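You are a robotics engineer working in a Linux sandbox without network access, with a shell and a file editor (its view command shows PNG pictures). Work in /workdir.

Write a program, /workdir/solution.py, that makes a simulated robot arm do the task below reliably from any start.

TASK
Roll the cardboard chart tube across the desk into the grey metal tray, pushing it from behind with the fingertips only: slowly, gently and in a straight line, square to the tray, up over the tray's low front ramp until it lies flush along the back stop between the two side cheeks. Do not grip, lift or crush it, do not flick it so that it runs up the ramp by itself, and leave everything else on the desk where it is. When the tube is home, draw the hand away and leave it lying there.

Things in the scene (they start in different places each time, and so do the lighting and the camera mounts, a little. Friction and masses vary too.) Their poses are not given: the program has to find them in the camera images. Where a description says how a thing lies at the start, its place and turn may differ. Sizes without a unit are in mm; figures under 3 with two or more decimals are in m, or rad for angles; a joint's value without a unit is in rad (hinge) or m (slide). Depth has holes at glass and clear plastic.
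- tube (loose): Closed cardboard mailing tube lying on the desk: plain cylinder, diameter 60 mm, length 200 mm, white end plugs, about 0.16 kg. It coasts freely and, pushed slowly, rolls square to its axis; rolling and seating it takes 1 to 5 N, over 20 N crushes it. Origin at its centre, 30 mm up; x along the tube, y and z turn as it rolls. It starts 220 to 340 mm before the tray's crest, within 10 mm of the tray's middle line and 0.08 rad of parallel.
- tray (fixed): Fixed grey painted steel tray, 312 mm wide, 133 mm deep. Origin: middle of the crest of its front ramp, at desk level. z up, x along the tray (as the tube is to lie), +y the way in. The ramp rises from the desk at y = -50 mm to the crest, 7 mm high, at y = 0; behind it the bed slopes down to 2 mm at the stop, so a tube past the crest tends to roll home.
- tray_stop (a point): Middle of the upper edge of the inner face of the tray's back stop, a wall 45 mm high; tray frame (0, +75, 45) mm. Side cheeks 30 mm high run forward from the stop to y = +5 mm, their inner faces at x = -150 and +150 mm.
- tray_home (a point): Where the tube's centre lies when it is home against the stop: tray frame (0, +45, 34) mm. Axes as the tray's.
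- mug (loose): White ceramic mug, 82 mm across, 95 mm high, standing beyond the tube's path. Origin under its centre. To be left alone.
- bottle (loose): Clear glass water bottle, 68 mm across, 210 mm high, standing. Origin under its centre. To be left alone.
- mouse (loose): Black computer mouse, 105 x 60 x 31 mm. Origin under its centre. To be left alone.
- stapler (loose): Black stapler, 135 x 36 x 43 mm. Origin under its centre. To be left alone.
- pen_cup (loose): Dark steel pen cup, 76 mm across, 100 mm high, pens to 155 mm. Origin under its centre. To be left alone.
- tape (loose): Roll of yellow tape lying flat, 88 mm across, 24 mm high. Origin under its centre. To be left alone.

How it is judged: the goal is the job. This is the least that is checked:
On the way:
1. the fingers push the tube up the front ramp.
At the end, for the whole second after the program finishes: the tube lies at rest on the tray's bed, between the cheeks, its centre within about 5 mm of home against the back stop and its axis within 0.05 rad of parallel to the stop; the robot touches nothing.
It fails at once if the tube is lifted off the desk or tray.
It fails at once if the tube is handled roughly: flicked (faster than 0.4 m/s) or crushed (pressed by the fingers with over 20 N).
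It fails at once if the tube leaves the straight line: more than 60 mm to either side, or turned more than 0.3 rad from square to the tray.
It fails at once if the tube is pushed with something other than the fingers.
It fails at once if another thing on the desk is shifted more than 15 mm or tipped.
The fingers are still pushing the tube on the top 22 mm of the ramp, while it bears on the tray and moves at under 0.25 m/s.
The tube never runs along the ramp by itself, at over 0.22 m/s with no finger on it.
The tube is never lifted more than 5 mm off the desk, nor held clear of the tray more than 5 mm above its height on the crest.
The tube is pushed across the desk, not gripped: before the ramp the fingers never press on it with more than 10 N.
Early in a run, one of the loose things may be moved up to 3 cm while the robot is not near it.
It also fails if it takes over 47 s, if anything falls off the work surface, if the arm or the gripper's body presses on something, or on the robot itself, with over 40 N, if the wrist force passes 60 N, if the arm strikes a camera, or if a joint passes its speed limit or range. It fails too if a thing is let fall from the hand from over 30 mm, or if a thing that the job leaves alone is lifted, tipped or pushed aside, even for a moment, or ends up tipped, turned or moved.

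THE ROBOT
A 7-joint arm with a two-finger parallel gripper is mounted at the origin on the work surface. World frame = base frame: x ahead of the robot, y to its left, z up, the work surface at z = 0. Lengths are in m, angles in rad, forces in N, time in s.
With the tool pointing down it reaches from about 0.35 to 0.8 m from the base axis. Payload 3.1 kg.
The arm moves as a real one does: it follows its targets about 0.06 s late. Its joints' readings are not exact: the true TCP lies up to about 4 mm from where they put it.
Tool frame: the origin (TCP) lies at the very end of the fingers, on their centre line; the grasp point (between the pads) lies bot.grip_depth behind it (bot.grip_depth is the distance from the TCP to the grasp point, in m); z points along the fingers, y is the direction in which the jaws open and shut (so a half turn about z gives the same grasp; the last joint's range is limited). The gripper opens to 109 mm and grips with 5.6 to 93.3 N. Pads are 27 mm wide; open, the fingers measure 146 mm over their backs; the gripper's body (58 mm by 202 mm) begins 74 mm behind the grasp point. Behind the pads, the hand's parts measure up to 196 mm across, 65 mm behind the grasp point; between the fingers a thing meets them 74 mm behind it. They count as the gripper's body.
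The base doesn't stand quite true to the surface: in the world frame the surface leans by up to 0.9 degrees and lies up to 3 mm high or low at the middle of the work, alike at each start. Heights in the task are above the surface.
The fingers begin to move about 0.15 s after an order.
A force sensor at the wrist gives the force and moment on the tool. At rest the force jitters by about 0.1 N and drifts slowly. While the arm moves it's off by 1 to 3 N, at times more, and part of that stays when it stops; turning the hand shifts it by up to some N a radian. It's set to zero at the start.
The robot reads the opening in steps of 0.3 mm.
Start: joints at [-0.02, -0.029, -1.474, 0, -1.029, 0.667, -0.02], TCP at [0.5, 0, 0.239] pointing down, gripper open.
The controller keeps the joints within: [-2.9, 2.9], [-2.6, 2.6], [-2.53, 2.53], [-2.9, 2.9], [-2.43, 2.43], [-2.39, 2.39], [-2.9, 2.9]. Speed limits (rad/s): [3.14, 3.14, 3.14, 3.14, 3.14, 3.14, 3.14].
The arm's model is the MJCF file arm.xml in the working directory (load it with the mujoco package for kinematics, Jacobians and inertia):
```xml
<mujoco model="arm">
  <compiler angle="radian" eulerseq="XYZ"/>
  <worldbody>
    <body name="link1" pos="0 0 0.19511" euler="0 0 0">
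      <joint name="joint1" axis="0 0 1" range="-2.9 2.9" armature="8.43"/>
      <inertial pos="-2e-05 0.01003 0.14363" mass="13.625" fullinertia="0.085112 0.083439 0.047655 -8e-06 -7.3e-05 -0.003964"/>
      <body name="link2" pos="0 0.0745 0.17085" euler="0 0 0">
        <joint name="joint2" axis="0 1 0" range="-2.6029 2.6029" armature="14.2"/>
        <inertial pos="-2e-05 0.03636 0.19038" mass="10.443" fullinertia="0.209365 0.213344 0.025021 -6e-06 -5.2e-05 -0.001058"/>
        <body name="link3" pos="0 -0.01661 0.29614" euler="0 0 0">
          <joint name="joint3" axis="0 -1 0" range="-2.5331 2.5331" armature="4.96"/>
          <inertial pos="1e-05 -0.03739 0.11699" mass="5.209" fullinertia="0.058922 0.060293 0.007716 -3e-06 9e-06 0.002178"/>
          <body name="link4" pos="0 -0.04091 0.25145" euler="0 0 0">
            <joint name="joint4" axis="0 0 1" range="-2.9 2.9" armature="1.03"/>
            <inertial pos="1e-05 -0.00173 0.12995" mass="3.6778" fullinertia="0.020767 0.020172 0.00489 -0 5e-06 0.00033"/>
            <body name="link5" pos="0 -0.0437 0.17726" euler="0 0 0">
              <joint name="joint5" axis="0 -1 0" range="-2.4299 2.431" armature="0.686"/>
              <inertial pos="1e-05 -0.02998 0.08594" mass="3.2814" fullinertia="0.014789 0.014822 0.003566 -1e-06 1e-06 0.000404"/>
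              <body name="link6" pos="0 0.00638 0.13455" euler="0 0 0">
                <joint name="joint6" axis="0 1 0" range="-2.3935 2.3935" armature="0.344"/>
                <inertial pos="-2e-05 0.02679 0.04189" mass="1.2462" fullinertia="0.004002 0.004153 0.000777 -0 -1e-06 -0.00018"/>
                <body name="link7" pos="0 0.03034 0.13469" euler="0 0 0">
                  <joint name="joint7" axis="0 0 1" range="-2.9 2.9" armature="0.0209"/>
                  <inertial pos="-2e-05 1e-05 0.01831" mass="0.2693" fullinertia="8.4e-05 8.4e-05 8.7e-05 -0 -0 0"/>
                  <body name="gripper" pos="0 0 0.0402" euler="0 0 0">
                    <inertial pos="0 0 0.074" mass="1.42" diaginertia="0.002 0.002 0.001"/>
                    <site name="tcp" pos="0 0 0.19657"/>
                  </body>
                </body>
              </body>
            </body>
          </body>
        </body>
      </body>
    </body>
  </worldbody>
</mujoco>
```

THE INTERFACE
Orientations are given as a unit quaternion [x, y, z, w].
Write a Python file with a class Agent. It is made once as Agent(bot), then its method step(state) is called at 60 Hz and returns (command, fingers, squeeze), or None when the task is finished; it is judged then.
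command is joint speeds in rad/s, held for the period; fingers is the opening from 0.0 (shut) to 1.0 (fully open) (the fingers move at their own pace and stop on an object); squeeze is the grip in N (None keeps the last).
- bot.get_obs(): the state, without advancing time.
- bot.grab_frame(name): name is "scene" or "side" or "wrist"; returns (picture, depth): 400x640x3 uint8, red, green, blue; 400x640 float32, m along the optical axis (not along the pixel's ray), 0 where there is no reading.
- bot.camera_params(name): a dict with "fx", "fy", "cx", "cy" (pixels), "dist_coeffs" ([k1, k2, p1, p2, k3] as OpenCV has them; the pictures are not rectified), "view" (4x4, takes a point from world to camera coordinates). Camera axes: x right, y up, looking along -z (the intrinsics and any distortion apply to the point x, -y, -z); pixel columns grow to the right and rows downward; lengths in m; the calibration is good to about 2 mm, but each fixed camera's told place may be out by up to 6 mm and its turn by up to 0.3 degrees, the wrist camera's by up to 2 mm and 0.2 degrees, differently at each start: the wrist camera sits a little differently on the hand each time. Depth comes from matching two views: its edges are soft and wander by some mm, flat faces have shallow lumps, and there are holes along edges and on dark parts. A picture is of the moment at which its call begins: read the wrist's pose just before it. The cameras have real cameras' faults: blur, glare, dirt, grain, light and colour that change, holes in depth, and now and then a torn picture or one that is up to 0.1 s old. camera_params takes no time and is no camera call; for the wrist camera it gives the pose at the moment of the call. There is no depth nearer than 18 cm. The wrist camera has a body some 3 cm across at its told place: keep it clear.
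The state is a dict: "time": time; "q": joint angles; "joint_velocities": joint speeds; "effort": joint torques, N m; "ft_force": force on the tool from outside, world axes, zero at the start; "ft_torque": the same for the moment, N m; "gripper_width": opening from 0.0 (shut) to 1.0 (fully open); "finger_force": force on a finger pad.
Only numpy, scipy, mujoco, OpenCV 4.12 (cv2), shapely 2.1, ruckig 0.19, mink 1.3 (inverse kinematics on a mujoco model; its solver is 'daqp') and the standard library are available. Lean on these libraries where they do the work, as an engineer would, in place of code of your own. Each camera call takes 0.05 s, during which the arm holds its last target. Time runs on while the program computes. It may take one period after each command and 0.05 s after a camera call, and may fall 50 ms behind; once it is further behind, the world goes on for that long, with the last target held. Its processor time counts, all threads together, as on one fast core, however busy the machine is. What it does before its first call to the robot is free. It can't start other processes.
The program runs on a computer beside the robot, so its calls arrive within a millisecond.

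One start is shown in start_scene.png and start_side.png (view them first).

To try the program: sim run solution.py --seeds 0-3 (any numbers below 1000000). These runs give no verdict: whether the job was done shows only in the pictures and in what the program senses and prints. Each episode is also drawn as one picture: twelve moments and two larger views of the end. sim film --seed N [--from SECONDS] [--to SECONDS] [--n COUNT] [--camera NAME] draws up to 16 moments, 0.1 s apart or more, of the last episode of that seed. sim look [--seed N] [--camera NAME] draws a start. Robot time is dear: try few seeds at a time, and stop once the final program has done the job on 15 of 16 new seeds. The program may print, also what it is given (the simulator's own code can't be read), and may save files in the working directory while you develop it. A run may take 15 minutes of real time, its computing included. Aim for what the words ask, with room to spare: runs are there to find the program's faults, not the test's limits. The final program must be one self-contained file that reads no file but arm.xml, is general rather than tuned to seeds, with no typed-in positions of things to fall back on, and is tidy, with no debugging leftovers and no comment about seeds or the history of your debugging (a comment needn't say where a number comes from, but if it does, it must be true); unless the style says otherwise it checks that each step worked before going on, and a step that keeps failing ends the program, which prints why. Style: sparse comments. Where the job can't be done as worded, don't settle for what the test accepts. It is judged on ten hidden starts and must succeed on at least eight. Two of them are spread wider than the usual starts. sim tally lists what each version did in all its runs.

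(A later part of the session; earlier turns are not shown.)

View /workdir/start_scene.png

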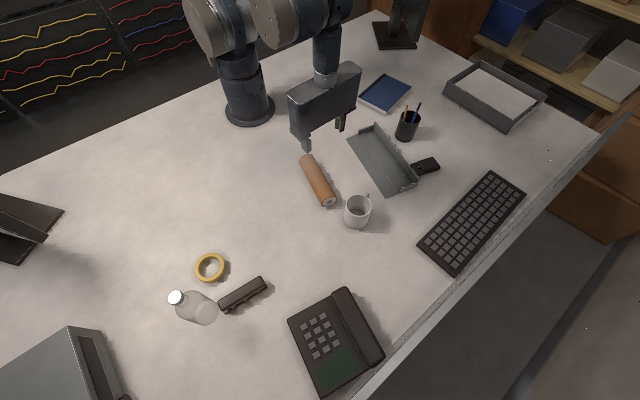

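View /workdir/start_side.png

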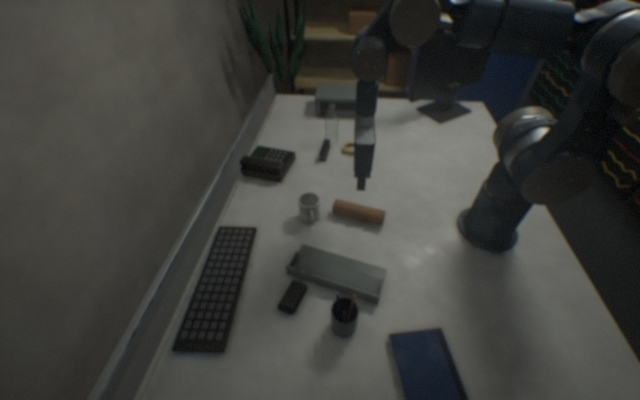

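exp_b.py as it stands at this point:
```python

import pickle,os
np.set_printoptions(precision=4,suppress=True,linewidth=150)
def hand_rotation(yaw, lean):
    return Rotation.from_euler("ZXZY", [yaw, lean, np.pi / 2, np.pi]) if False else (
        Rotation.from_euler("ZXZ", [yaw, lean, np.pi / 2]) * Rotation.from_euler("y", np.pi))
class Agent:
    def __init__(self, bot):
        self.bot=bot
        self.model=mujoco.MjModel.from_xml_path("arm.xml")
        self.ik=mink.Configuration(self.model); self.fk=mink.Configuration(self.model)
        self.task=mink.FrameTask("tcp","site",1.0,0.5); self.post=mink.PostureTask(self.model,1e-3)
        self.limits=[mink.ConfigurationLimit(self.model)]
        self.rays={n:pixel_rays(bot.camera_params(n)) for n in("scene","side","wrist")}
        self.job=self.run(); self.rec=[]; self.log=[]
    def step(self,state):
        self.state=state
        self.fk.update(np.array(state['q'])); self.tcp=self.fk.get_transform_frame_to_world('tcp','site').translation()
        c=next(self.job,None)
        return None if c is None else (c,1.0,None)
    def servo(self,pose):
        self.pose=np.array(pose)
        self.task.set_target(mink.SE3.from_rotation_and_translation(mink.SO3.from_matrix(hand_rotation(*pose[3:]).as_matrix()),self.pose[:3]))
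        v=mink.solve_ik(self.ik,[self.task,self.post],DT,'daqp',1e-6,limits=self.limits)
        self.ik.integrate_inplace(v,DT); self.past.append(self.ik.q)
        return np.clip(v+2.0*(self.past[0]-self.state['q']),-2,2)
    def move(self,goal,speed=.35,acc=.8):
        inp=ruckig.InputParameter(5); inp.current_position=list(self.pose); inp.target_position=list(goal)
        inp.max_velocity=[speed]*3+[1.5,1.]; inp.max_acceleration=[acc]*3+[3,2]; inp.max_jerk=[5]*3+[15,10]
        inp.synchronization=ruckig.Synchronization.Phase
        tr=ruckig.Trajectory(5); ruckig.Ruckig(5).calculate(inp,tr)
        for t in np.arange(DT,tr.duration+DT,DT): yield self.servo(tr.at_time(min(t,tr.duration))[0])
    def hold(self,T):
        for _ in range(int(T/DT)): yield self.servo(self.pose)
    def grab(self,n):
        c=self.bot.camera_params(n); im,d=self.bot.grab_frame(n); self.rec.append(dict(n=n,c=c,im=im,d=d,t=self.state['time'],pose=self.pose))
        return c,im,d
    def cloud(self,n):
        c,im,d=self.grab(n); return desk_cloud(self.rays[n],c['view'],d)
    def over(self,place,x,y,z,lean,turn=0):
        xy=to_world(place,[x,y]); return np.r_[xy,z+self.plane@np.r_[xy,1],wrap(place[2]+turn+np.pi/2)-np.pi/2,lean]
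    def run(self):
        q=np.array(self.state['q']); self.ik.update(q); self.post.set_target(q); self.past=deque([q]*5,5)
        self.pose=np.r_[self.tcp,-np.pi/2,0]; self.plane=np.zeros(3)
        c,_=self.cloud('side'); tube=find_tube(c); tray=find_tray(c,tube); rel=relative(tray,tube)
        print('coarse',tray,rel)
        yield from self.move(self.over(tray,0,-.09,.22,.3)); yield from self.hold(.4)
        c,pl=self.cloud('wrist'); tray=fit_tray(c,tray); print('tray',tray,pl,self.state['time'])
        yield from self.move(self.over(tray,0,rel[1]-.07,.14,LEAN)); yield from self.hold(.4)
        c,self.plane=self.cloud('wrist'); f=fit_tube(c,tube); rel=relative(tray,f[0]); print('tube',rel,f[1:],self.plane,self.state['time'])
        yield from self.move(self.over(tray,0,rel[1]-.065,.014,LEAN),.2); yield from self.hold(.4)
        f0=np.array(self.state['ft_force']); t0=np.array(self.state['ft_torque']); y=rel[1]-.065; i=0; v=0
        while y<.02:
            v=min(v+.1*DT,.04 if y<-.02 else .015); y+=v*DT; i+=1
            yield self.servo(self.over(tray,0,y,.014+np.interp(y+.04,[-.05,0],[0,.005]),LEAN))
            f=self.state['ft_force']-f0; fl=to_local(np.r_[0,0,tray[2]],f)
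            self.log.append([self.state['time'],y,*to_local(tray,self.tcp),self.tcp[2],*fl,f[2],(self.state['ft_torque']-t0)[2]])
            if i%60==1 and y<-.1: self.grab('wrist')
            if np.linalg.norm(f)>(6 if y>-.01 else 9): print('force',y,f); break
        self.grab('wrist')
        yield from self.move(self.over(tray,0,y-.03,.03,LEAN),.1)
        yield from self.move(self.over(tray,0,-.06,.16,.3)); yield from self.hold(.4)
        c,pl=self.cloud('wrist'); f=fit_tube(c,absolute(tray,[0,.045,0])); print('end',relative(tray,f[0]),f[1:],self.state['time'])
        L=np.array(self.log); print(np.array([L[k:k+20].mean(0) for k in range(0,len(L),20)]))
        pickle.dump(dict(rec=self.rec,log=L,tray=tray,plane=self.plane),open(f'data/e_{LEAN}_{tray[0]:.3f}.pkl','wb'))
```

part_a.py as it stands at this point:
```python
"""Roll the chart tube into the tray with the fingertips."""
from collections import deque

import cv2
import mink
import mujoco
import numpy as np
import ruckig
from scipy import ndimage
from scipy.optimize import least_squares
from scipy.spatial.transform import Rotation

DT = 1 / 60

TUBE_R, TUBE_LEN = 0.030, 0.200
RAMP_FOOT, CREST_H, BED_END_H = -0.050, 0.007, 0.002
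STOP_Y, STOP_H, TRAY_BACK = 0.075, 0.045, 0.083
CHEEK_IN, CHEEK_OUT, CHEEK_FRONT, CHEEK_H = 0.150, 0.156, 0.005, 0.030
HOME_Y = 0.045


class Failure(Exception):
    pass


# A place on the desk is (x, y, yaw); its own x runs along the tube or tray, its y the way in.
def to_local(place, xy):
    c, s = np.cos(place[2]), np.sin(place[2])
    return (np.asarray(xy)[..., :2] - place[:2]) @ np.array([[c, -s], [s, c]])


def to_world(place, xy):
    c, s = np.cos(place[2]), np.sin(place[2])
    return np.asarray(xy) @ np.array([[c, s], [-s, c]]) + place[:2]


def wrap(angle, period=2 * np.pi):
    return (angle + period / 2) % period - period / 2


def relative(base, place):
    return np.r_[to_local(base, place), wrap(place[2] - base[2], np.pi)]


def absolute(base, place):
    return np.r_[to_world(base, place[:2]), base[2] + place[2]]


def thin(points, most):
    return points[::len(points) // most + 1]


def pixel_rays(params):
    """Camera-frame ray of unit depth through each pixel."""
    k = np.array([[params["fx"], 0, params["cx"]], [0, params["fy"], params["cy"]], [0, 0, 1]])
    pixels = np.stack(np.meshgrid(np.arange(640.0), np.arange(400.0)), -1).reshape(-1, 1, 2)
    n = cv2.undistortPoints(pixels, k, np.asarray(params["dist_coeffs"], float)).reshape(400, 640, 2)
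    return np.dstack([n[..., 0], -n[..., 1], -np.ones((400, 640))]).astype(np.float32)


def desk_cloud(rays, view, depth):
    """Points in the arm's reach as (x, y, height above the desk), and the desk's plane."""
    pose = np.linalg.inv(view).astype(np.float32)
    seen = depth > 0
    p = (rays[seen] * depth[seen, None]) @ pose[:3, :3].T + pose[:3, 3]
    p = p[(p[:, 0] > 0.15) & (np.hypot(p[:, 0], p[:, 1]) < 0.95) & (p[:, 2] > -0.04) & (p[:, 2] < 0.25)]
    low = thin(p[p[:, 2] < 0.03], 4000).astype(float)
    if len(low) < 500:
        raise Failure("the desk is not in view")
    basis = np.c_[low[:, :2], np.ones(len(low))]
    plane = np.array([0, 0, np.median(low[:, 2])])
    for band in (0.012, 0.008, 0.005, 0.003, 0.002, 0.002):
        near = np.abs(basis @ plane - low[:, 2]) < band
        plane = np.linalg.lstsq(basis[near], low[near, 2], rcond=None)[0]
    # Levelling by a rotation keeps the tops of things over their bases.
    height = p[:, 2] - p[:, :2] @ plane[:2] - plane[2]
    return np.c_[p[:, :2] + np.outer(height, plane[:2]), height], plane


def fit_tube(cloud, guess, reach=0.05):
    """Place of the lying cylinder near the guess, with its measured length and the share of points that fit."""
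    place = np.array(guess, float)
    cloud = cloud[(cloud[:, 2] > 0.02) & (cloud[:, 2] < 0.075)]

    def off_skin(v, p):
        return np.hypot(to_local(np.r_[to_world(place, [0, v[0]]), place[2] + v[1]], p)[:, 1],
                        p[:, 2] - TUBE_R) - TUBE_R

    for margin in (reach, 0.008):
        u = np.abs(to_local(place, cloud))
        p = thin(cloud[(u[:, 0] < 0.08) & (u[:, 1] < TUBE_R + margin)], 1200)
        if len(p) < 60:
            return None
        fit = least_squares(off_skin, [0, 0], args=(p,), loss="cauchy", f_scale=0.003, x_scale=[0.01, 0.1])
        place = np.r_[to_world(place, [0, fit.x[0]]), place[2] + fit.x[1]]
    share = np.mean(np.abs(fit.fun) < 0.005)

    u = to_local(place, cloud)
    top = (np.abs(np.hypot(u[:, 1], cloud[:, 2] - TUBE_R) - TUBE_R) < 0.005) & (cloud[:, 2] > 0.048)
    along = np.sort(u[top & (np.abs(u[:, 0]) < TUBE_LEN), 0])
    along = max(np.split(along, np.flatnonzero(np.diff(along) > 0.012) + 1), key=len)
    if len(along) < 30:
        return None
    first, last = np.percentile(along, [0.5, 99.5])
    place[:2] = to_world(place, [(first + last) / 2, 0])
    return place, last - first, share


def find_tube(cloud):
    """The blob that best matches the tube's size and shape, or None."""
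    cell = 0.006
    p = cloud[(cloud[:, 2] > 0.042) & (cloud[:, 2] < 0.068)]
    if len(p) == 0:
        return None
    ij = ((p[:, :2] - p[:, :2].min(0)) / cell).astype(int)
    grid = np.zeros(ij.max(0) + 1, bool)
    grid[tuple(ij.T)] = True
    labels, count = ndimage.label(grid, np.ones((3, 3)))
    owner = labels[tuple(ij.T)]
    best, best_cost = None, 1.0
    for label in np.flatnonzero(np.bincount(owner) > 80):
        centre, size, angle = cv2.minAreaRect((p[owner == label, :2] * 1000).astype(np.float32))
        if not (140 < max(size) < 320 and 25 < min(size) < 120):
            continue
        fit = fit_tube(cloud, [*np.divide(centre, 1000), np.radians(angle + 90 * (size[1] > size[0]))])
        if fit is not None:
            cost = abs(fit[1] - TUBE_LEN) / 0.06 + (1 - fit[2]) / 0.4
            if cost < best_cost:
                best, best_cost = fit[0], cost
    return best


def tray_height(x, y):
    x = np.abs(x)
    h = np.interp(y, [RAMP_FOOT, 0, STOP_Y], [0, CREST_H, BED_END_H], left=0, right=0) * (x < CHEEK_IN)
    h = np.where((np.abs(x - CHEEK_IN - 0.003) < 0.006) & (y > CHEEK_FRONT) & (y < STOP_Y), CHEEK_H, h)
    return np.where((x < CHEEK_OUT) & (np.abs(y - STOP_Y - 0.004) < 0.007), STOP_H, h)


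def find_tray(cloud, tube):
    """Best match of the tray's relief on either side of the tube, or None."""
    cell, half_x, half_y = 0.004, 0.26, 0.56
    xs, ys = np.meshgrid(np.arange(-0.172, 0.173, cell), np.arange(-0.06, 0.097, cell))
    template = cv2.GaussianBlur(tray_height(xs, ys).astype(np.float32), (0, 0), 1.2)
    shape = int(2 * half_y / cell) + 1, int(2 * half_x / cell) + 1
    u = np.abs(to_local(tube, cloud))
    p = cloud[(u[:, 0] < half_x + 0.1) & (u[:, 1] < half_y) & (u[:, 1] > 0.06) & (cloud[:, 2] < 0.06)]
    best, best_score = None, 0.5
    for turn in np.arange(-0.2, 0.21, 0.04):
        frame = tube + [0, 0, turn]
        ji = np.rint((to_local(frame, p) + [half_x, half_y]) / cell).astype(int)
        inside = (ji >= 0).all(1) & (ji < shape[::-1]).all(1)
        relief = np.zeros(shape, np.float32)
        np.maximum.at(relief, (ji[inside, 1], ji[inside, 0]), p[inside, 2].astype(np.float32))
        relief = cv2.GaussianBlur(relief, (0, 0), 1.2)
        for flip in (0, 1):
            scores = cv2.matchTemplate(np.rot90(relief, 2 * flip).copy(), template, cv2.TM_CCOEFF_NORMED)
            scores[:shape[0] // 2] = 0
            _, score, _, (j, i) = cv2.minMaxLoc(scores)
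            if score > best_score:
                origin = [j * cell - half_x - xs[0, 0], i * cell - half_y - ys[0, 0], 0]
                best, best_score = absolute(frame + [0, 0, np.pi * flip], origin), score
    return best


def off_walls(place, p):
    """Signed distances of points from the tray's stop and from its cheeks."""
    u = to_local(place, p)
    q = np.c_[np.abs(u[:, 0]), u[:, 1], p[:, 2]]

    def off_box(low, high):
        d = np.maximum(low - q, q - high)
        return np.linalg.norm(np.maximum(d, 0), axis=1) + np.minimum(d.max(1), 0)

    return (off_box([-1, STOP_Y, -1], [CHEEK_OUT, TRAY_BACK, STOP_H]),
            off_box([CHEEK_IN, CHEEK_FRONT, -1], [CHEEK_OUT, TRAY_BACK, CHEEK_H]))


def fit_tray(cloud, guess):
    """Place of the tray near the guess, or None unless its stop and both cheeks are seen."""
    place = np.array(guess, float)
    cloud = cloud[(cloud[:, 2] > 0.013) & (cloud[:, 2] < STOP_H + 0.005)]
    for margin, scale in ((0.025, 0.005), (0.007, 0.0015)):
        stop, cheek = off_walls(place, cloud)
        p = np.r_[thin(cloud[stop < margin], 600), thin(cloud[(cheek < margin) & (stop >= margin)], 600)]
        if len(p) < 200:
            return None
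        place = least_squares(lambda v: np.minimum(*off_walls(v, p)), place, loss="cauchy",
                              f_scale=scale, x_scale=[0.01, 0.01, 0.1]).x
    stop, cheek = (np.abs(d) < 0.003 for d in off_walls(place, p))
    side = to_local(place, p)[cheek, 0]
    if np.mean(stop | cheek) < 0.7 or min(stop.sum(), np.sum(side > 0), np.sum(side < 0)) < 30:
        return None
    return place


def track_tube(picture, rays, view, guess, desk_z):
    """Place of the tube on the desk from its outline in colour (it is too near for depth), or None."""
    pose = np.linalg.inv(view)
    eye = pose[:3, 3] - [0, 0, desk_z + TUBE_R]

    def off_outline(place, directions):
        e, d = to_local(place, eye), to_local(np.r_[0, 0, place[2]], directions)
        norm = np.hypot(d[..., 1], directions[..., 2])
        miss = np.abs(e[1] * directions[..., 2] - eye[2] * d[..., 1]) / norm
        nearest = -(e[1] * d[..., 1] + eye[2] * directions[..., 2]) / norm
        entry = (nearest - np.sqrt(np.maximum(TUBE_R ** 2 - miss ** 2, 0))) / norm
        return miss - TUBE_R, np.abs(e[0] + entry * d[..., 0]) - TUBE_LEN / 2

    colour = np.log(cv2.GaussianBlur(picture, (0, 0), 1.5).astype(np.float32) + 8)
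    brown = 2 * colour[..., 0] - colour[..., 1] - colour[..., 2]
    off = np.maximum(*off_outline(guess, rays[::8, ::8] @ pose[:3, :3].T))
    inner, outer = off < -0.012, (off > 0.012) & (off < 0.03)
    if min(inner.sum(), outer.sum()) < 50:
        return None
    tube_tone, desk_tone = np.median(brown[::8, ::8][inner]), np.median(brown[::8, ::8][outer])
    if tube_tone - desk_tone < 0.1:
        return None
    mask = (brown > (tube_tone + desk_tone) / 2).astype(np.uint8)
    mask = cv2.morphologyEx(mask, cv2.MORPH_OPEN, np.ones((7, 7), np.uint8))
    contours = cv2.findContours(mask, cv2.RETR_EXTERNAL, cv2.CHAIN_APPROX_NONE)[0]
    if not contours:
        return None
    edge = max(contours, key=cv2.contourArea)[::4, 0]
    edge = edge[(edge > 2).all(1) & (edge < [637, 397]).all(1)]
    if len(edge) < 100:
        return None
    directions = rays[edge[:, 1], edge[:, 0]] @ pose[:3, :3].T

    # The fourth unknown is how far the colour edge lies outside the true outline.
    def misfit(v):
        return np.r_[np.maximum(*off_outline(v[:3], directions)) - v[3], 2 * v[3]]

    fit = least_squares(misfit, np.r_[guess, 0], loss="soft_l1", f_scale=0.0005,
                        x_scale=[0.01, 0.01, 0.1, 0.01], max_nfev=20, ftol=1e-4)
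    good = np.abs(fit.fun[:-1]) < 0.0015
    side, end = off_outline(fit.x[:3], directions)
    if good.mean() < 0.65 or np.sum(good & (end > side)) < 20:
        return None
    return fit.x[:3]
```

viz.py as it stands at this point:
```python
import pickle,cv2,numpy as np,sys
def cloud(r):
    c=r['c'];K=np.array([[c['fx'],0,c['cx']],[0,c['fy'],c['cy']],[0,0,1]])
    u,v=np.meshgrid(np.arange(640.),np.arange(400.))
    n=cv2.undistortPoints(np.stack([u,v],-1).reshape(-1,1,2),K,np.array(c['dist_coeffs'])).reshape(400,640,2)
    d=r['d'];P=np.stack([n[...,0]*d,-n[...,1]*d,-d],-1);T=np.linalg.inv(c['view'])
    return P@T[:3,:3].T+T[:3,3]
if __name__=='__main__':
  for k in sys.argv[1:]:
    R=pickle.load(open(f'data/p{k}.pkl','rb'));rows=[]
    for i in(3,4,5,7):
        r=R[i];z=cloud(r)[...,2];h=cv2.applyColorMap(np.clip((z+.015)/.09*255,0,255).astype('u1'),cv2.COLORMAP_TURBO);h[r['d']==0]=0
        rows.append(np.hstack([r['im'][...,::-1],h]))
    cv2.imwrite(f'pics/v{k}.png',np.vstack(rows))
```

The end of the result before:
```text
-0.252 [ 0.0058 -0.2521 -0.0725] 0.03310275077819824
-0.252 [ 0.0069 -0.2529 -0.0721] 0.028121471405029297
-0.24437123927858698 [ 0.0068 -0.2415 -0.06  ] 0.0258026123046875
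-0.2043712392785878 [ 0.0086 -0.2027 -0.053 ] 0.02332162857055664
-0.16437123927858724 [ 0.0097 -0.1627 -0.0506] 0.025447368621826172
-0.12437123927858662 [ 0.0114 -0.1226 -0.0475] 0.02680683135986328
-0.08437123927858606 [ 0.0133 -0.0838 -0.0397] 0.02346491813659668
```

```bash
cd /workdir; python - <<'E'
s=open('exp_b.py').read()
a=s.index("        f0=np.array"); b=s.index("        self.grab('wrist')\n        yield from self.move(self.over(tray,0,y-.03")
s=s[:a]+'''        f0=np.array(self.state['ft_force']); t0=np.array(self.state['ft_torque']); y=rel[1]-.025; i=0; v=0; lean=LEAN; ys=rel[1]; F=[];turn=0.08*-np.sign(rel[2])
        while y<.06:
            v=min(v+.1*DT,.025 if y<.03 else .008); y+=v*DT; i+=1
            lean=np.interp(y,[ys+.02,ys+.14,-.09,-.06],[LEAN,-.02,-.02,.38])
            tn=np.interp(y,[ys,ys+.05,-.09,-.06],[0,turn*.4,turn*.4,0])
            z=.014+np.interp(y,[-.05,0],[0,.005])
            yield self.servo(self.over(tray,rel[0],y-(.0435-.016*np.sin(lean))/np.cos(lean),z,lean,tn))
            f=self.state['ft_force']-f0; fl=to_local(np.r_[0,0,tray[2]],f)
            F.append([*fl,f[2],(self.state['ft_torque']-t0)[2]])
            if i%30==0:
                p=None
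                if y<-.05:
                    c,im,d=self.grab('wrist'); g=absolute(tray,[rel[0],max(y,ys),0]); p=track_tube(im,self.rays['wrist'],c['view'],g,self.plane@np.r_[g[:2],1])
                print(np.r_[y,lean,tn],None if p is None else relative(tray,p),np.mean(F,0).round(2),np.min(F,0)[1].round(2)); F=[]
            self.log.append(f)
            if np.linalg.norm(f)>(3 if y>.03 else 7): print('force',y,f); break
        y-=.04
'''+s[b:]
s=s.replace("; print(np.array([L[k:k+20].mean(0) for k in range(0,len(L),20)]))","")
open('exp_c.py','w').write(s)
E
(cat part_a.py exp_c.py; echo LEAN=0.26) > exp.py; sim run exp.py --seeds 2-4
```

```text
seed 2: ran (24.77 s)
  peaks (forces smoothed over 0.04 s; joint_speed as a share of its limit): {'wrist_N': 5.74, 'joint_speed': 0.51}
  printed:
    coarse [0.5516 0.2359 6.0417] [-0.004 -0.252 -0.08 ]
    tray [0.5385 0.2217 6.02  ] [-0.0007 -0.0007 -0.0003] 2.05
    tube [ 0.0049 -0.2448 -0.0735] (np.float64(0.19653258038634763), np.float64(1.0)) [ 0.002  -0.     -0.0006] 3.7833
    [-0.2603  0.26    0.    ] [ 0.0062 -0.2451 -0.0726] [-0.21  0.07 -0.36  0.02] -1.23
    [-0.2478  0.26    0.    ] [ 0.006  -0.2445 -0.0708] [-0.11 -0.07 -0.35  0.01] -1.27
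    [-0.2353  0.26    0.0061] [ 0.0067 -0.2318 -0.0631] [ 0.08 -0.08 -0.38  0.01] -0.9
    [-0.2228  0.2551  0.0141] [ 0.0073 -0.2191 -0.0596] [-0.11 -0.14 -0.19  0.01] -0.79
    [-0.2103  0.226   0.0221] [ 0.0077 -0.2071 -0.0508] [-0.16 -0.23 -0.27  0.01] -1.14
    [-0.1978  0.1968  0.0301] [ 0.008  -0.1941 -0.0461] [ 0.01 -0.12 -0.16  0.01] -1.13
    [-0.1853  0.1676  0.032 ] [ 0.0083 -0.1819 -0.0409] [-0.01 -0.07 -0.4   0.01] -1.06
    [-0.1728  0.1385  0.032 ] [ 0.0081 -0.1703 -0.0206] [ 0.06 -0.2  -0.26  0.  ] -1.02
    [-0.1603  0.1093  0.032 ] [ 0.008  -0.1592 -0.003 ] [-0.03 -0.37 -0.11 -0.01] -1.17
    [-0.1478  0.0801  0.032 ] [ 0.0071 -0.1488  0.0289] [ 0.04 -0.31 -0.1  -0.  ] -1.04
    [-0.1353  0.051   0.032 ] [ 0.0077 -0.1365  0.0274] [-0.27 -0.71  0.45  0.02] -1.4
    [-0.1228  0.0218  0.032 ] [ 0.0082 -0.124   0.0277] [-0.09 -0.73  0.4   0.02] -1.36
    [-0.1103 -0.0074  0.032 ] [ 0.009  -0.1116  0.0295] [ 0.04 -0.74  0.53  0.02] -1.39
    [-0.0978 -0.02    0.032 ] [ 0.0092 -0.0994  0.0295] [-0.04 -0.9   0.65  0.02] -1.81
    [-0.0853  0.0433  0.0269] [ 0.0084 -0.0823  0.0346] [ 0.01 -0.57  0.51  0.02] -2.24
    [-0.0728  0.21    0.0136] [ 0.0074 -0.0725  0.0243] [-0.   -0.26 -0.31  0.02] -4.22
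    [-0.0603  0.3766  0.0003] [ 0.0076 -0.0568  0.0193] [-0.06 -0.01 -0.42  0.02] -3.19
    [-0.0478  0.38    0.    ] None [-0.27 -0.24 -0.33  0.02] -2.23
    [-0.0353  0.38    0.    ] None [-0.33 -0.78  0.2   0.04] -1.62
    [-0.0228  0.38    0.    ] None [-0.06 -1.26  0.51  0.01] -1.8
    [-0.0103  0.38    0.    ] None [ 0.01 -1.51  0.41  0.01] -1.79
    [0.0022 0.38   0.    ] None [-0.08 -1.57  0.43  0.01] -2.01
    [0.0147 0.38   0.    ] None [-0.09 -0.67  0.04  0.01] -1.83
    [0.0272 0.38   0.    ] None [-0.1  -0.02 -0.34  0.02] -0.53
    [0.0332 0.38   0.    ] None [-0.04  0.26 -0.34  0.01] -0.09
    [0.0372 0.38   0.    ] None [-0.04  0.19 -0.39  0.01] -0.17
    [0.0412 0.38   0.    ] None [-0.07  0.08 -0.4   0.02] -0.16
    [0.0452 0.38   0.    ] None [-0.11  0.03 -0.4   0.02] -0.25
    [0.0492 0.38   0.    ] None [-0.11  0.07 -0.46  0.01] -0.17
    [0.0532 0.38   0.    ] None [-0.07  0.08 -0.34  0.01] -0.66
    force 0.05416302592164329 [-0.9977 -3.0603  0.8043]
    end [ 0.0058  0.0518 -0.005 ] (np.float64(0.19704674633702923), np.float64(0.917094017094017)) 23.4167
seed 3: ran (25.78 s)
  peaks (forces smoothed over 0.04 s; joint_speed as a share of its limit): {'wrist_N': 5.66, 'joint_speed': 0.54}
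  printed:
    coarse [0.457  0.193  6.2721] [-0.008 -0.292 -0.04 ]
    tray [0.4564 0.193  6.2669] [-0.0032 -0.0017  0.0017] 2.2
    tube [-0.0051 -0.2883 -0.0555] (np.float64(0.19707489171088421), np.float64(1.0)) [-0.0006 -0.0017  0.0018] 4.0333
    [-0.3037  0.26    0.    ] [-0.0037 -0.2892 -0.057 ] [-0.09 -0.19  0.08 -0.  ] -1.57
    [-0.2912  0.26    0.    ] [-0.0039 -0.2885 -0.053 ] [-0.2  -0.25  0.08 -0.01] -1.21
    [-0.2787  0.26    0.0061] [-0.0033 -0.2754 -0.0502] [-0.04 -0.31  0.06 -0.02] -0.89
    [-0.2662  0.2551  0.0141] [-0.0028 -0.2626 -0.0473] [-0.07 -0.47  0.   -0.01] -1.34
    [-0.2537  0.226   0.0221] [-0.0025 -0.2506 -0.0394] [-0.2  -0.52  0.17 -0.01] -1.97
    [-0.2412  0.1968  0.0301] [-0.0023 -0.2379 -0.0328] [-0.11 -0.47  0.17 -0.02] -1.86
    [-0.2287  0.1676  0.032 ] [-0.0021 -0.2254 -0.0301] [-0.05 -0.33 -0.03 -0.01] -1.7
    [-0.2162  0.1385  0.032 ] [-0.002  -0.2139 -0.0093] [-0.17 -0.64  0.38 -0.03] -1.78
    [-0.2037  0.1093  0.032 ] [-0.0021 -0.2033  0.0157] [-0.19 -0.66  0.22 -0.03] -1.54
    [-0.1912  0.0801  0.032 ] [-0.0026 -0.1918  0.0323] [-0.24 -0.89  0.45 -0.01] -1.89
    [-0.1787  0.051   0.032 ] [-0.0018 -0.1792  0.0321] [-0.31 -0.99  0.65 -0.  ] -1.64
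    [-0.1662  0.0218  0.032 ] [-0.0012 -0.1666  0.0317] [-0.14 -1.12  0.7  -0.  ] -1.86
    [-0.1537 -0.0074  0.032 ] [-0.0007 -0.1541  0.032 ] [-0.19 -1.23  0.98 -0.  ] -2.06
    [-0.1412 -0.02    0.032 ] [-0.001  -0.1417  0.0312] [-0.02 -1.2   0.99 -0.01] -1.7
    [-0.1287 -0.02    0.032 ] [-0.0008 -0.129   0.0318] [-0.17 -1.57  1.12 -0.01] -3.07
    [-0.1162 -0.02    0.032 ] [-0.0006 -0.1163  0.0318] [-0.4  -1.39  1.22 -0.01] -2.84
    [-0.1037 -0.02    0.032 ] [-0.0006 -0.1038  0.0318] [-0.18 -1.44  1.19 -0.01] -2.69
    [-0.0912 -0.02    0.032 ] [-0.0006 -0.0915  0.0317] [-0.23 -1.51  1.24 -0.01] -2.41
    [-0.0787  0.1304  0.02  ] [-0.0012 -0.0774  0.0386] [ 0.09 -0.48  0.26 -0.01] -3.84
    [-0.0662  0.2971  0.0066] [-0.0019 -0.0634  0.0337] [-0.21 -0.52 -0.01 -0.01] -4.19
    [-0.0537  0.38    0.    ] [-0.0017 -0.0533  0.0246] [-0.15 -0.55 -0.06  0.  ] -3.59
    [-0.0412  0.38    0.    ] None [-0.16 -1.58  0.45  0.02] -2.24
    [-0.0287  0.38    0.    ] None [-0.01 -1.73  0.8  -0.02] -2.16
    [-0.0162  0.38    0.    ] None [ 0.09 -1.79  0.88 -0.02] -2.29
    [-0.0037  0.38    0.    ] None [-0.07 -1.69  0.84 -0.02] -2.03
    [0.0088 0.38   0.    ] None [-0.03 -0.78  0.23 -0.01] -1.93
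    [0.0213 0.38   0.    ] None [-0.01 -0.23  0.2  -0.01] -0.91
    [0.0312 0.38   0.    ] None [-0.18 -0.22 -0.13 -0.01] -0.71
    [0.0352 0.38   0.    ] None [-0.06 -0.26  0.01 -0.01] -0.52
    [0.0392 0.38   0.    ] None [-0.03 -0.18  0.06 -0.01] -0.39
    [0.0432 0.38   0.    ] None [-0.01 -0.19  0.13 -0.01] -0.45
    force 0.04483216509933145 [-0.3667 -3.1107  0.75  ]
    end [-0.0029  0.044  -0.0026] (np.float64(0.19761883403856934), np.float64(0.8894557823129252)) 24.4333
seed 4: ran (25.92 s, 0.05 s of it while the program computed)
  peaks (forces smoothed over 0.04 s; joint_speed as a share of its limit): {'wrist_N': 4.62, 'joint_speed': 0.55}
  printed:
    coarse [0.6111 0.1665 6.0267] [-0.004 -0.296 -0.04 ]
    tray [0.6075 0.1682 6.0194] [-0.0014 -0.0018 -0.0007] 2.0833
    tube [ 0.0041 -0.2949 -0.0554] (np.float64(0.19743771695017903), np.float64(1.0)) [ 0.0008 -0.0009 -0.0009] 3.9
    [-0.3103  0.26    0.    ] [ 0.0056 -0.2956 -0.0567] [ 0.05 -0.2   0.03  0.01] -1.34
    [-0.2978  0.26    0.    ] [ 0.0054 -0.2949 -0.0516] [-0.   -0.33  0.02  0.  ] -1.05
    [-0.2853  0.26    0.0061] [ 0.006  -0.282  -0.0481] [ 0.08 -0.21  0.08 -0.  ] -1.03
    [-0.2728  0.2551  0.0141] [ 0.0064 -0.2691 -0.0451] [ 0.04 -0.38  0.13 -0.  ] -1.22
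    [-0.2603  0.226   0.0221] [ 0.0067 -0.2572 -0.0359] [ 0.12 -0.15  0.13 -0.  ] -1.49
    [-0.2478  0.1968  0.0301] [ 0.0069 -0.2441 -0.034 ] [-0.17 -0.23  0.02  0.  ] -1.13
    [-0.2353  0.1676  0.032 ] [ 0.0071 -0.2318 -0.0236] [ 0.03 -0.25  0.32 -0.  ] -1.46
    [-0.2228  0.1385  0.032 ] [ 0.0073 -0.2198 -0.0184] [ 0.09 -0.4   0.34 -0.  ] -1.42
    [-0.2103  0.1093  0.032 ] [ 0.0074 -0.2079 -0.0107] [-0.09 -0.46  0.23 -0.  ] -1.63
    [-0.1978  0.0801  0.032 ] [ 0.0072 -0.1964  0.011 ] [-0.07 -0.59  0.14 -0.01] -1.55
    [-0.1853  0.051   0.032 ] [ 0.0068 -0.1854  0.0341] [-0.08 -0.58  0.58 -0.  ] -1.6
    [-0.1728  0.0218  0.032 ] [ 0.0072 -0.1728  0.0336] [-0.07 -0.87  0.69  0.02] -1.77
    [-0.1603 -0.0074  0.032 ] [ 0.0077 -0.1601  0.0334] [-0.08 -0.97  0.94  0.02] -1.71
    [-0.1478 -0.02    0.032 ] [ 0.0082 -0.148   0.0335] [-0.1  -0.89  1.04  0.02] -1.93
    [-0.1353 -0.02    0.032 ] [ 0.008  -0.135   0.0339] [-0.12 -1.18  1.36  0.01] -2.0
    [-0.1228 -0.02    0.032 ] [ 0.0081 -0.1225  0.0339] [-0.05 -1.2   1.27  0.01] -2.42
    [-0.1103 -0.02    0.032 ] [ 0.0081 -0.11    0.0338] [-0.02 -1.36  1.39  0.01] -2.22
    [-0.0978 -0.02    0.032 ] [ 0.0082 -0.0976  0.034 ] [ 0.04 -1.44  1.17  0.01] -2.5
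    [-0.0853  0.0425  0.027 ] [ 0.0075 -0.0792  0.0424] [-0.04 -1.03  1.12  0.01] -3.13
    [-0.0728  0.2091  0.0137] [ 0.006  -0.0654  0.0398] [-0.15 -0.57 -0.01  0.01] -4.64
    [-0.0603  0.3758  0.0003] [ 0.0061 -0.0581  0.0367] [ 0.05 -0.59  0.17  0.02] -3.87
    [-0.0478  0.38    0.    ] None [-0.14 -1.09  0.33  0.03] -2.74
    [-0.0353  0.38    0.    ] None [-0.01 -1.64  0.79  0.01] -2.07
    [-0.0228  0.38    0.    ] None [ 0.07 -1.9   0.7  -0.  ] -2.41
    [-0.0103  0.38    0.    ] None [-0.17 -1.84  0.76  0.  ] -2.32
    [0.0022 0.38   0.    ] None [-0.06 -1.51  0.62  0.01] -2.01
    [0.0147 0.38   0.    ] None [-0.14 -0.28  0.08  0.01] -0.86
    [0.0272 0.38   0.    ] None [ 0.1  -0.19  0.14  0.  ] -0.58
    [0.0332 0.38   0.    ] None [-0.12 -0.31  0.1   0.01] -0.74
    [0.0372 0.38   0.    ] None [-0.24 -0.23  0.14  0.01] -0.37
    [0.0412 0.38   0.    ] None [-0.23 -0.16  0.19  0.01] -0.4
    force 0.0447688978860121 [-0.8873 -2.7572  1.1093]
    end [ 0.0053  0.0441 -0.0046] (np.float64(0.19750566432605526), np.float64(0.8800675675675675)) 24.5667
seed 2 drawn, picture: /workdir/pics/film_8_2.png
seed 3 drawn, picture: /workdir/pics/film_8_3.png
seed 4 drawn, picture: /workdir/pics/film_8_4.png
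3 run
```

```bash
cd /workdir; python - <<'E'
s=open('part_a.py').read()
s=s.replace('''"""Roll the chart tube into the tray with the fingertips."""''','''"""Roll the chart tube into the tray with the fingertips.

A fixed camera finds tube and tray roughly and the wrist camera measures them. The open fingers
then push from behind. With the fingertips leading (the hand leaning back) the tube rolls freely;
with the hand nearly upright the pads brake it and it turns to lie along them, which steers it.
"""''')
s=s.replace('''HOME_Y = 0.045
''','''HOME_Y, HOME_Z = 0.045, 0.034
HOME_TOLERANCE = np.array([0.005, 0.004, 0.03])

PAD_HALF_WIDTH, FINGER_OFFSET, TIP_HEIGHT = 0.0135, 0.065, 0.014
LEAN_STEER, LEAN_ROLL, LEAN_RAMP, LEAN_RATE = 0.07, 0.25, 0.38, 0.13
PUSH_SPEED, SEAT_SPEED, PUSH_ACCEL = 0.025, 0.005, 0.06
SEAT_FORCE, JAM_FORCE, BUMP_FORCE = 2.5, 7.0, 12.0
MAX_HEADING, AIM_Y, SEAT_FROM_Y = 0.17, -0.025, 0.028
TRACK_PERIOD, TIME_LIMIT = 0.55, 47.0

# Fingers down, jaws along x, wrist camera on the +y side.
HAND_DOWN = Rotation.from_euler("ZY", [np.pi / 2, np.pi])
''')
s=s.replace('def fit_tube(cloud, guess, reach=0.05):','def fit_tube(cloud, guess, axis_z=TUBE_R):')
s=s.replace('''        return np.hypot(to_local(np.r_[to_world(place, [0, v[0]]), place[2] + v[1]], p)[:, 1],
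                        p[:, 2] - TUBE_R) - TUBE_R
''','''        return np.hypot(to_local(absolute(place, [0, *v]), p)[:, 1], p[:, 2] - axis_z) - TUBE_R
''')
s=s.replace("for margin in (reach, 0.008)","for margin in (0.05, 0.008)")
s=s.replace("place = np.r_[to_world(place, [0, fit.x[0]]), place[2] + fit.x[1]]","place = absolute(place, [0, *fit.x])")
s=s.replace("cloud[:, 2] - TUBE_R) - TUBE_R) < 0.005) & (cloud[:, 2] > 0.048)","cloud[:, 2] - axis_z) - TUBE_R) < 0.005) & (cloud[:, 2] > axis_z + 0.018)")
s=s.replace("labels, count = ndimage","labels, _ = ndimage")
a=s.index("def off_walls");b=s.index("def fit_tray")
s=s[:a]+'''def off_walls(place, p):
    """Distances of points from those faces of the stop and of the cheeks that show from the front."""
    u = to_local(place, p)
    q = np.c_[np.abs(u[:, 0]), u[:, 1], p[:, 2]]

    def off_face(low, high):
        return np.linalg.norm(q - np.clip(q, low, high), axis=1)

    stop = [off_face([0, STOP_Y, 0], [CHEEK_OUT, STOP_Y, STOP_H]),
            off_face([0, STOP_Y, STOP_H], [CHEEK_OUT, TRAY_BACK, STOP_H])]
    cheek = [off_face([CHEEK_IN, CHEEK_FRONT, 0], [CHEEK_IN, STOP_Y, CHEEK_H]),
             off_face([CHEEK_IN, CHEEK_FRONT, 0], [CHEEK_OUT, CHEEK_FRONT, CHEEK_H]),
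             off_face([CHEEK_IN, CHEEK_FRONT, CHEEK_H], [CHEEK_OUT, STOP_Y, CHEEK_H])]
    return np.min(stop, 0), np.min(cheek, 0)


'''+s[b:]
s=s.replace("stop, cheek = (np.abs(d) < 0.003 for","stop, cheek = (d < 0.003 for")
s=s.replace("f_scale=scale, x_scale=[0.01, 0.01, 0.1]).x","f_scale=scale, x_scale=[0.01, 0.01, 0.1], max_nfev=30, ftol=1e-5).x")
s=s.replace('''def track_tube(''','''def lane_blocked(cloud, tray, tube):
    """Whether something stands in the tube's way, or where the fingers come down behind it."""
    u = to_local(tray, cloud[(cloud[:, 2] > 0.018) & (cloud[:, 2] < 0.1)])
    middle = np.interp(u[:, 1], [tube[1], RAMP_FOOT], [tube[0], 0])
    ahead = (u[:, 1] > tube[1] + 0.06) & (u[:, 1] < RAMP_FOOT)
    behind = (u[:, 1] > tube[1] - 0.08) & (u[:, 1] < tube[1] - 0.055)
    return np.sum((ahead | behind) & (np.abs(u[:, 0] - middle) < 0.085)) > 40


def track_tube(''')
s+='''

def slew(value, target, rate):
    return value + np.clip(target - value, -rate * DT, rate * DT)


def wanted_heading(tube):
    """Turn that rolls the tube straight at the middle of the ramp, fading to square on the ramp."""
    limit = np.interp(tube[1], [RAMP_FOOT - 0.06, AIM_Y], [MAX_HEADING, 0])
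    return np.clip(tube[0] / max(AIM_Y - tube[1], 0.06), -limit, limit)


def least_lean(y):
    return np.interp(y, [RAMP_FOOT - 0.06, RAMP_FOOT], [LEAN_STEER, LEAN_RAMP])


class Arm:
    """Motions are generators of joint speeds. A pose is (x, y, z, yaw, lean) of the TCP."""

    def __init__(self):
        model = mujoco.MjModel.from_xml_path("arm.xml")
        self.config = mink.Configuration(model)
        self.reach = mink.FrameTask("tcp", "site", position_cost=1.0, orientation_cost=0.5)
        self.posture = mink.PostureTask(model, cost=1e-3)
        self.limits = [mink.ConfigurationLimit(model, min_distance_from_limits=0.05),
                       mink.VelocityLimit(model, {model.joint(i).name: 2.2 for i in range(model.njnt)})]
        self.targets = deque(maxlen=5)
        self.forces = deque(maxlen=4)
        self.state = self.pose = None

    def sense(self, state):
        self.state = state
        self.forces.append(np.array(state["ft_force"]))
        if self.pose is None:
            self.config.update(np.array(state["q"]))
            self.posture.set_target_from_configuration(self.config)
            self.targets.append(self.config.q)
            tcp = self.config.get_transform_frame_to_world("tcp", "site")
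            turn = Rotation.from_matrix(tcp.rotation().as_matrix()) * HAND_DOWN.inv()
            self.pose = np.r_[tcp.translation(), turn.as_euler("ZXY")[:2]]

    @property
    def force(self):
        return np.mean(self.forces, 0)

    def servo(self, pose):
        self.pose = np.array(pose)
        turn = mink.SO3.from_matrix((Rotation.from_euler("ZX", self.pose[3:]) * HAND_DOWN).as_matrix())
        self.reach.set_target(mink.SE3.from_rotation_and_translation(turn, self.pose[:3]))
        speed = mink.solve_ik(self.config, [self.reach, self.posture], DT, "daqp", 1e-6, limits=self.limits)
        self.config.integrate_inplace(speed, DT)
        self.targets.append(self.config.q)
        # The arm runs late, so it is trimmed towards the target of a few periods ago.
        return speed + np.clip(2.0 * (self.targets[0] - self.state["q"]), -0.1, 0.1)

    def hold(self, seconds):
        for _ in range(round(seconds / DT)):
            yield self.servo(self.pose)

    def move(self, goal, speed=0.3, max_force=BUMP_FORCE):
        plan, path = ruckig.InputParameter(5), ruckig.Trajectory(5)
        plan.current_position, plan.target_position = list(self.pose), list(goal)
        plan.max_velocity = [speed] * 3 + [1.3, 0.8]
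        plan.max_acceleration = [2 * speed] * 3 + [2.5, 1.5]
        plan.max_jerk = [12 * speed] * 3 + [12, 8]
        plan.synchronization = ruckig.Synchronization.Phase
        ruckig.Ruckig(5).calculate(plan, path)
        rest = self.force
        for t in np.arange(DT, path.duration + DT, DT):
            yield self.servo(path.at_time(min(t, path.duration))[0])
            if np.linalg.norm(self.force - rest) > max_force:
                raise Failure("the hand met something on its way")
        if np.linalg.norm(self.reach.compute_error(self.config)[:3]) > 0.003:
            raise Failure("the arm cannot reach where it has to go")


class Agent:
    def __init__(self, bot):
        self.arm = Arm()
        self.bot = bot
        self.rays = {name: pixel_rays(bot.camera_params(name)) for name in ("scene", "side", "wrist")}
        self.plane = np.zeros(3)
        self.tray = None
        self.job = self.run()

    def step(self, state):
        self.arm.sense(state)
        speed = next(self.job, None)
        return None if speed is None else (speed, 1.0, None)

    def run(self):
        try:
            tube = self.survey()
            yield from self.measure_tray()
            yield from self.bring_home(relative(self.tray, tube))
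        except Failure as failure:
            print(f"Stopped: {failure}.")
        yield from self.arm.hold(0.2)

    def bring_home(self, tube):
        """Look and push in turn until the tube is seen at home. Tube places are in the tray's frame."""
        for pushes_left in (3, 2, 1, 0):
            tube = yield from self.measure_tube(tube)
            error = tube - [0, HOME_Y, 0]
            where = f"{error[0] * 1000:+.1f} mm across, {error[1] * 1000:+.1f} mm along, {error[2]:+.3f} rad"
            at_home = np.abs(error) < HOME_TOLERANCE
            if at_home.all():
                print(f"The tube is home ({where}).")
                return
            if at_home[1:].all():
                raise Failure(f"the tube lies along the stop but off its middle ({where})")
            if not pushes_left or self.arm.state["time"] - error[1] / PUSH_SPEED + 12 > TIME_LIMIT:
                raise Failure(f"the tube is not home ({where}) and no tries or time are left")
            try:
                yield from self.push(tube)
            except Failure as failure:
                print(f"Push broken off: {failure}.")
            tube = yield from self.withdraw()

    def desk_z(self, xy):
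        return self.plane @ [xy[0], xy[1], 1]

    def pose_over(self, x, y, height, lean, turn=0.0):
        xy = to_world(self.tray, [x, y])
        yaw = wrap(self.tray[2] + np.pi / 2) - np.pi / 2
        return np.r_[xy, height + self.desk_z(xy), yaw + turn, lean]

    def pose_behind(self, x, y, turn, lean, lift=0.0):
        """Pose in which both fingers touch a tube that lies at (x, y, turn)."""
        gap = (TUBE_R + PAD_HALF_WIDTH - (TUBE_R - TIP_HEIGHT) * np.sin(lean)) / np.cos(lean)
        height = TIP_HEIGHT + np.interp(y, [RAMP_FOOT, 0], [0, HOME_Z - TUBE_R]) + lift
        return self.pose_over(x + gap * np.sin(turn), y - gap * np.cos(turn), height, lean, turn)

    def cloud(self, camera):
        view = self.bot.camera_params(camera)["view"]
        return desk_cloud(self.rays[camera], view, self.bot.grab_frame(camera)[1])

    def survey(self):
        """Rough places from the fixed cameras: stores the tray's and returns the tube's."""
        for camera in ("side", "scene") * 3:
            cloud, _ = self.cloud(camera)
            tube = find_tube(cloud)
            self.tray = None if tube is None else find_tray(cloud, tube)
            if self.tray is None:
                problem = "the tube was not found" if tube is None else "the tray was not found"
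            elif lane_blocked(cloud, self.tray, relative(self.tray, tube)):
                problem = "something stands in the tube's lane"
            else:
                return tube
        raise Failure(problem)

    def measure(self, name, poses, fit):
        """Mean of two wrist-camera fits that agree, from the first pose that gives them."""
        for pose in poses:
            yield from self.arm.move(pose)
            yield from self.arm.hold(0.3)
            found = []
            for _ in range(4):
                yield from self.arm.hold(0.1)
                cloud, plane = self.cloud("wrist")
                place = fit(cloud)
                if place is None:
                    continue
                for other, other_plane in found:
                    if (np.abs(place - other) < [0.002, 0.002, 0.012]).all():
                        self.plane = (plane + other_plane) / 2
                        return (place + other) / 2
                found.append((place, plane))
        raise Failure(f"the wrist camera could not measure the {name}")

    def measure_tray(self):
        poses = [self.pose_over(0, -0.08, 0.22, 0.3), self.pose_over(0, -0.05, 0.17, 0.3)]
        self.tray = yield from self.measure("tray", poses, lambda cloud: fit_tray(cloud, self.tray))

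    def measure_tube(self, guess):
        def fit(cloud):
            cloud = cloud[to_local(self.tray, cloud)[:, 1] < STOP_Y - 0.005]
            rough = find_tube(cloud)
            if rough is None:
                return None
            on_bed = to_local(self.tray, rough)[1] > 0
            found = fit_tube(cloud, rough, HOME_Z if on_bed else TUBE_R)
            if found is None or abs(found[1] - TUBE_LEN) > 0.012 or found[2] < 0.8:
                return None
            return relative(self.tray, found[0])

        poses = [self.pose_over(guess[0], guess[1] - back, height, LEAN_ROLL)
                 for back, height in ((0.075, 0.15), (0.09, 0.26))]
        return (yield from self.measure("tube", poses, fit))

    def track(self, tube):
        """The tube as the wrist camera sees it now, or as given if the picture is of no use."""
        view = self.bot.camera_params("wrist")["view"]
        guess = absolute(self.tray, tube)
        seen = track_tube(self.bot.grab_frame("wrist")[0], self.rays["wrist"], view, guess, self.desk_z(guess))
        return tube if seen is None else relative(self.tray, seen)

    def push(self, tube):
        def start_of(tube):
            turn = wanted_heading(tube)
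            y = tube[1] - 0.018 - FINGER_OFFSET * abs(turn - tube[2])
            return tube[0], y, turn, max(2 * LEAN_STEER, least_lean(y))

        yield from self.arm.move(self.pose_behind(*start_of(tube), lift=0.065), speed=0.2)
        yield from self.arm.hold(0.25)
        if tube[1] < RAMP_FOOT:
            tube = self.track(tube)
        start = start_of(tube)
        yield from self.arm.move(self.pose_behind(*start, lift=0.065), speed=0.1)
        yield from self.arm.move(self.pose_behind(*start), speed=0.07, max_force=JAM_FORCE)
        yield from self.arm.hold(0.25)
        x, y = yield from self.roll(tube.copy(), *start)
        yield from self.seat(x, y)

    def roll(self, tube, x, y, turn, lean):
        """Steer the tube across the desk and over the crest. (x, y, turn) is where the fingers would hold it."""
        rest, speed, since_look = self.arm.force, 0.0, 0.0
        while y < SEAT_FROM_Y:
            speed = slew(speed, np.interp(y, [0.012, SEAT_FROM_Y], [PUSH_SPEED, SEAT_SPEED]), PUSH_ACCEL)
            y += speed * DT
            if y + FINGER_OFFSET * abs(turn - tube[2]) > tube[1]:
                # Between pictures the tube is taken to roll square to its axis and yield to the fingers.
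                tube[0] -= speed * DT * np.tan(tube[2])
                tube[1] = max(tube[1], y)
                tube[2] = slew(tube[2], turn, speed * np.interp(lean, [LEAN_STEER, LEAN_ROLL], [1.6, 0.2]))

            heading = wanted_heading(tube)
            steering = abs(heading - tube[2]) > 0.012
            x += (tube[0] - x - speed * np.tan(turn)) * DT
            turn = slew(turn, heading, 0.06)
            lean = slew(lean, max(LEAN_STEER if steering else LEAN_ROLL, least_lean(y)), LEAN_RATE)
            yield self.arm.servo(self.pose_behind(x, y, turn, lean))
            if np.linalg.norm(self.arm.force - rest) > JAM_FORCE:
                raise Failure("the tube jammed")

            # A picture halts the arm for a moment, so none is taken on the ramp.
            since_look += DT
            if since_look > TRACK_PERIOD and tube[1] < RAMP_FOOT - 0.015:
                tube, since_look = self.track(tube), 0.0
                if abs(tube[0]) > 0.055 or abs(tube[2]) > 0.25:
                    raise Failure("the tube is leaving its lane")
        return x, y

    def seat(self, x, y):
        """Creep on until the stop is felt through the tube."""
        yield from self.arm.hold(0.3)
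        rest = self.arm.force
        while y < HOME_Y + 0.01:
            y += SEAT_SPEED * DT
            yield self.arm.servo(self.pose_behind(x, y, 0.0, LEAN_RAMP))
            if np.linalg.norm(self.arm.force - rest) > SEAT_FORCE:
                return
        raise Failure("the stop was not felt")

    def withdraw(self):
        """Back off the tube, then rise. Returns about where the tube was left."""
        x, y = to_local(self.tray, self.arm.pose)
        yaw, lean = self.arm.pose[3:]
        for height, speed in ((self.arm.pose[2] + 0.002, 0.03), (0.13, 0.15)):
            goal = np.r_[to_world(self.tray, [x, y - 0.02]), height, yaw, lean]
            yield from self.arm.move(goal, speed, max_force=2 * BUMP_FORCE)
        return np.array([x, y + TUBE_R + PAD_HALF_WIDTH, 0.0])
'''
open('solution.py','w').write(s)
E
cat > t3.py <<'E'
from solution import *
import pickle,time,glob
np.set_printoptions(precision=4,suppress=True)
rng=np.random.default_rng(0)
for f in sorted(glob.glob('data/e_*')):
    D=pickle.load(open(f,'rb'));r=D['rec'][1];rays=pixel_rays(r['c']);c,_=desk_cloud(rays,r['c']['view'],r['d'])
    t=time.time();A=[fit_tray(c,D['tray']+rng.uniform(-1,1,3)*[.015,.015,.06]) for _ in range(20)];t=time.time()-t
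    B=np.array([a for a in A if a is not None]);print(f,len(B),B.mean(0),np.ptp(B,axis=0),D['tray'],t/20)
    r=D['rec'][-1];c,_=desk_cloud(rays,r['c']['view'],r['d']);T=B.mean(0);c=c[to_local(T,c)[:,1]<.07];g=find_tube(c);F=fit_tube(c,g,.034);print('   end',relative(T,F[0]),F[1:])
for k in range(4):
    R=pickle.load(open(f'data/p{k}.pkl','rb'))
    for r in R[:2]:
        c,_=desk_cloud(pixel_rays(r['c']),r['c']['view'],r['d']);tu=find_tube(c);tr=find_tray(c,tu);print(lane_blocked(c,tr,relative(tr,tu)),end=' ')
E
python t3.py
```

```text
data/e_0.25_0.540.pkl 20 [0.5401 0.2291 6.0192] [0.     0.     0.0003] [0.5401 0.2291 6.0189] 0.06938852071762085
   end [ 0.0107  0.0446 -0.001 ] (np.float64(0.19681877790952534), np.float64(1.0))
data/e_0.26_0.456.pkl 20 [0.4564 0.193  6.2671] [0.     0.     0.0004] [0.4564 0.193  6.2669] 0.06170424222946167
   end [-0.0031  0.0447 -0.0038] (np.float64(0.19727314157914064), np.float64(1.0))
data/e_0.26_0.538.pkl 20 [0.5404 0.229  6.0185] [0.0001 0.     0.0002] [0.5385 0.2217 6.02  ] 0.06956201791763306
   end [ 0.0057  0.0448 -0.001 ] (np.float64(0.19692477069579953), np.float64(1.0))
data/e_0.26_0.608.pkl 20 [0.6075 0.1682 6.0196] [0.0001 0.     0.0003] [0.6075 0.1682 6.0194] 0.07386983633041382
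   end [ 0.0051  0.0447 -0.0019] (np.float64(0.19689640423778104), np.float64(1.0))
False False False False False False False False
```

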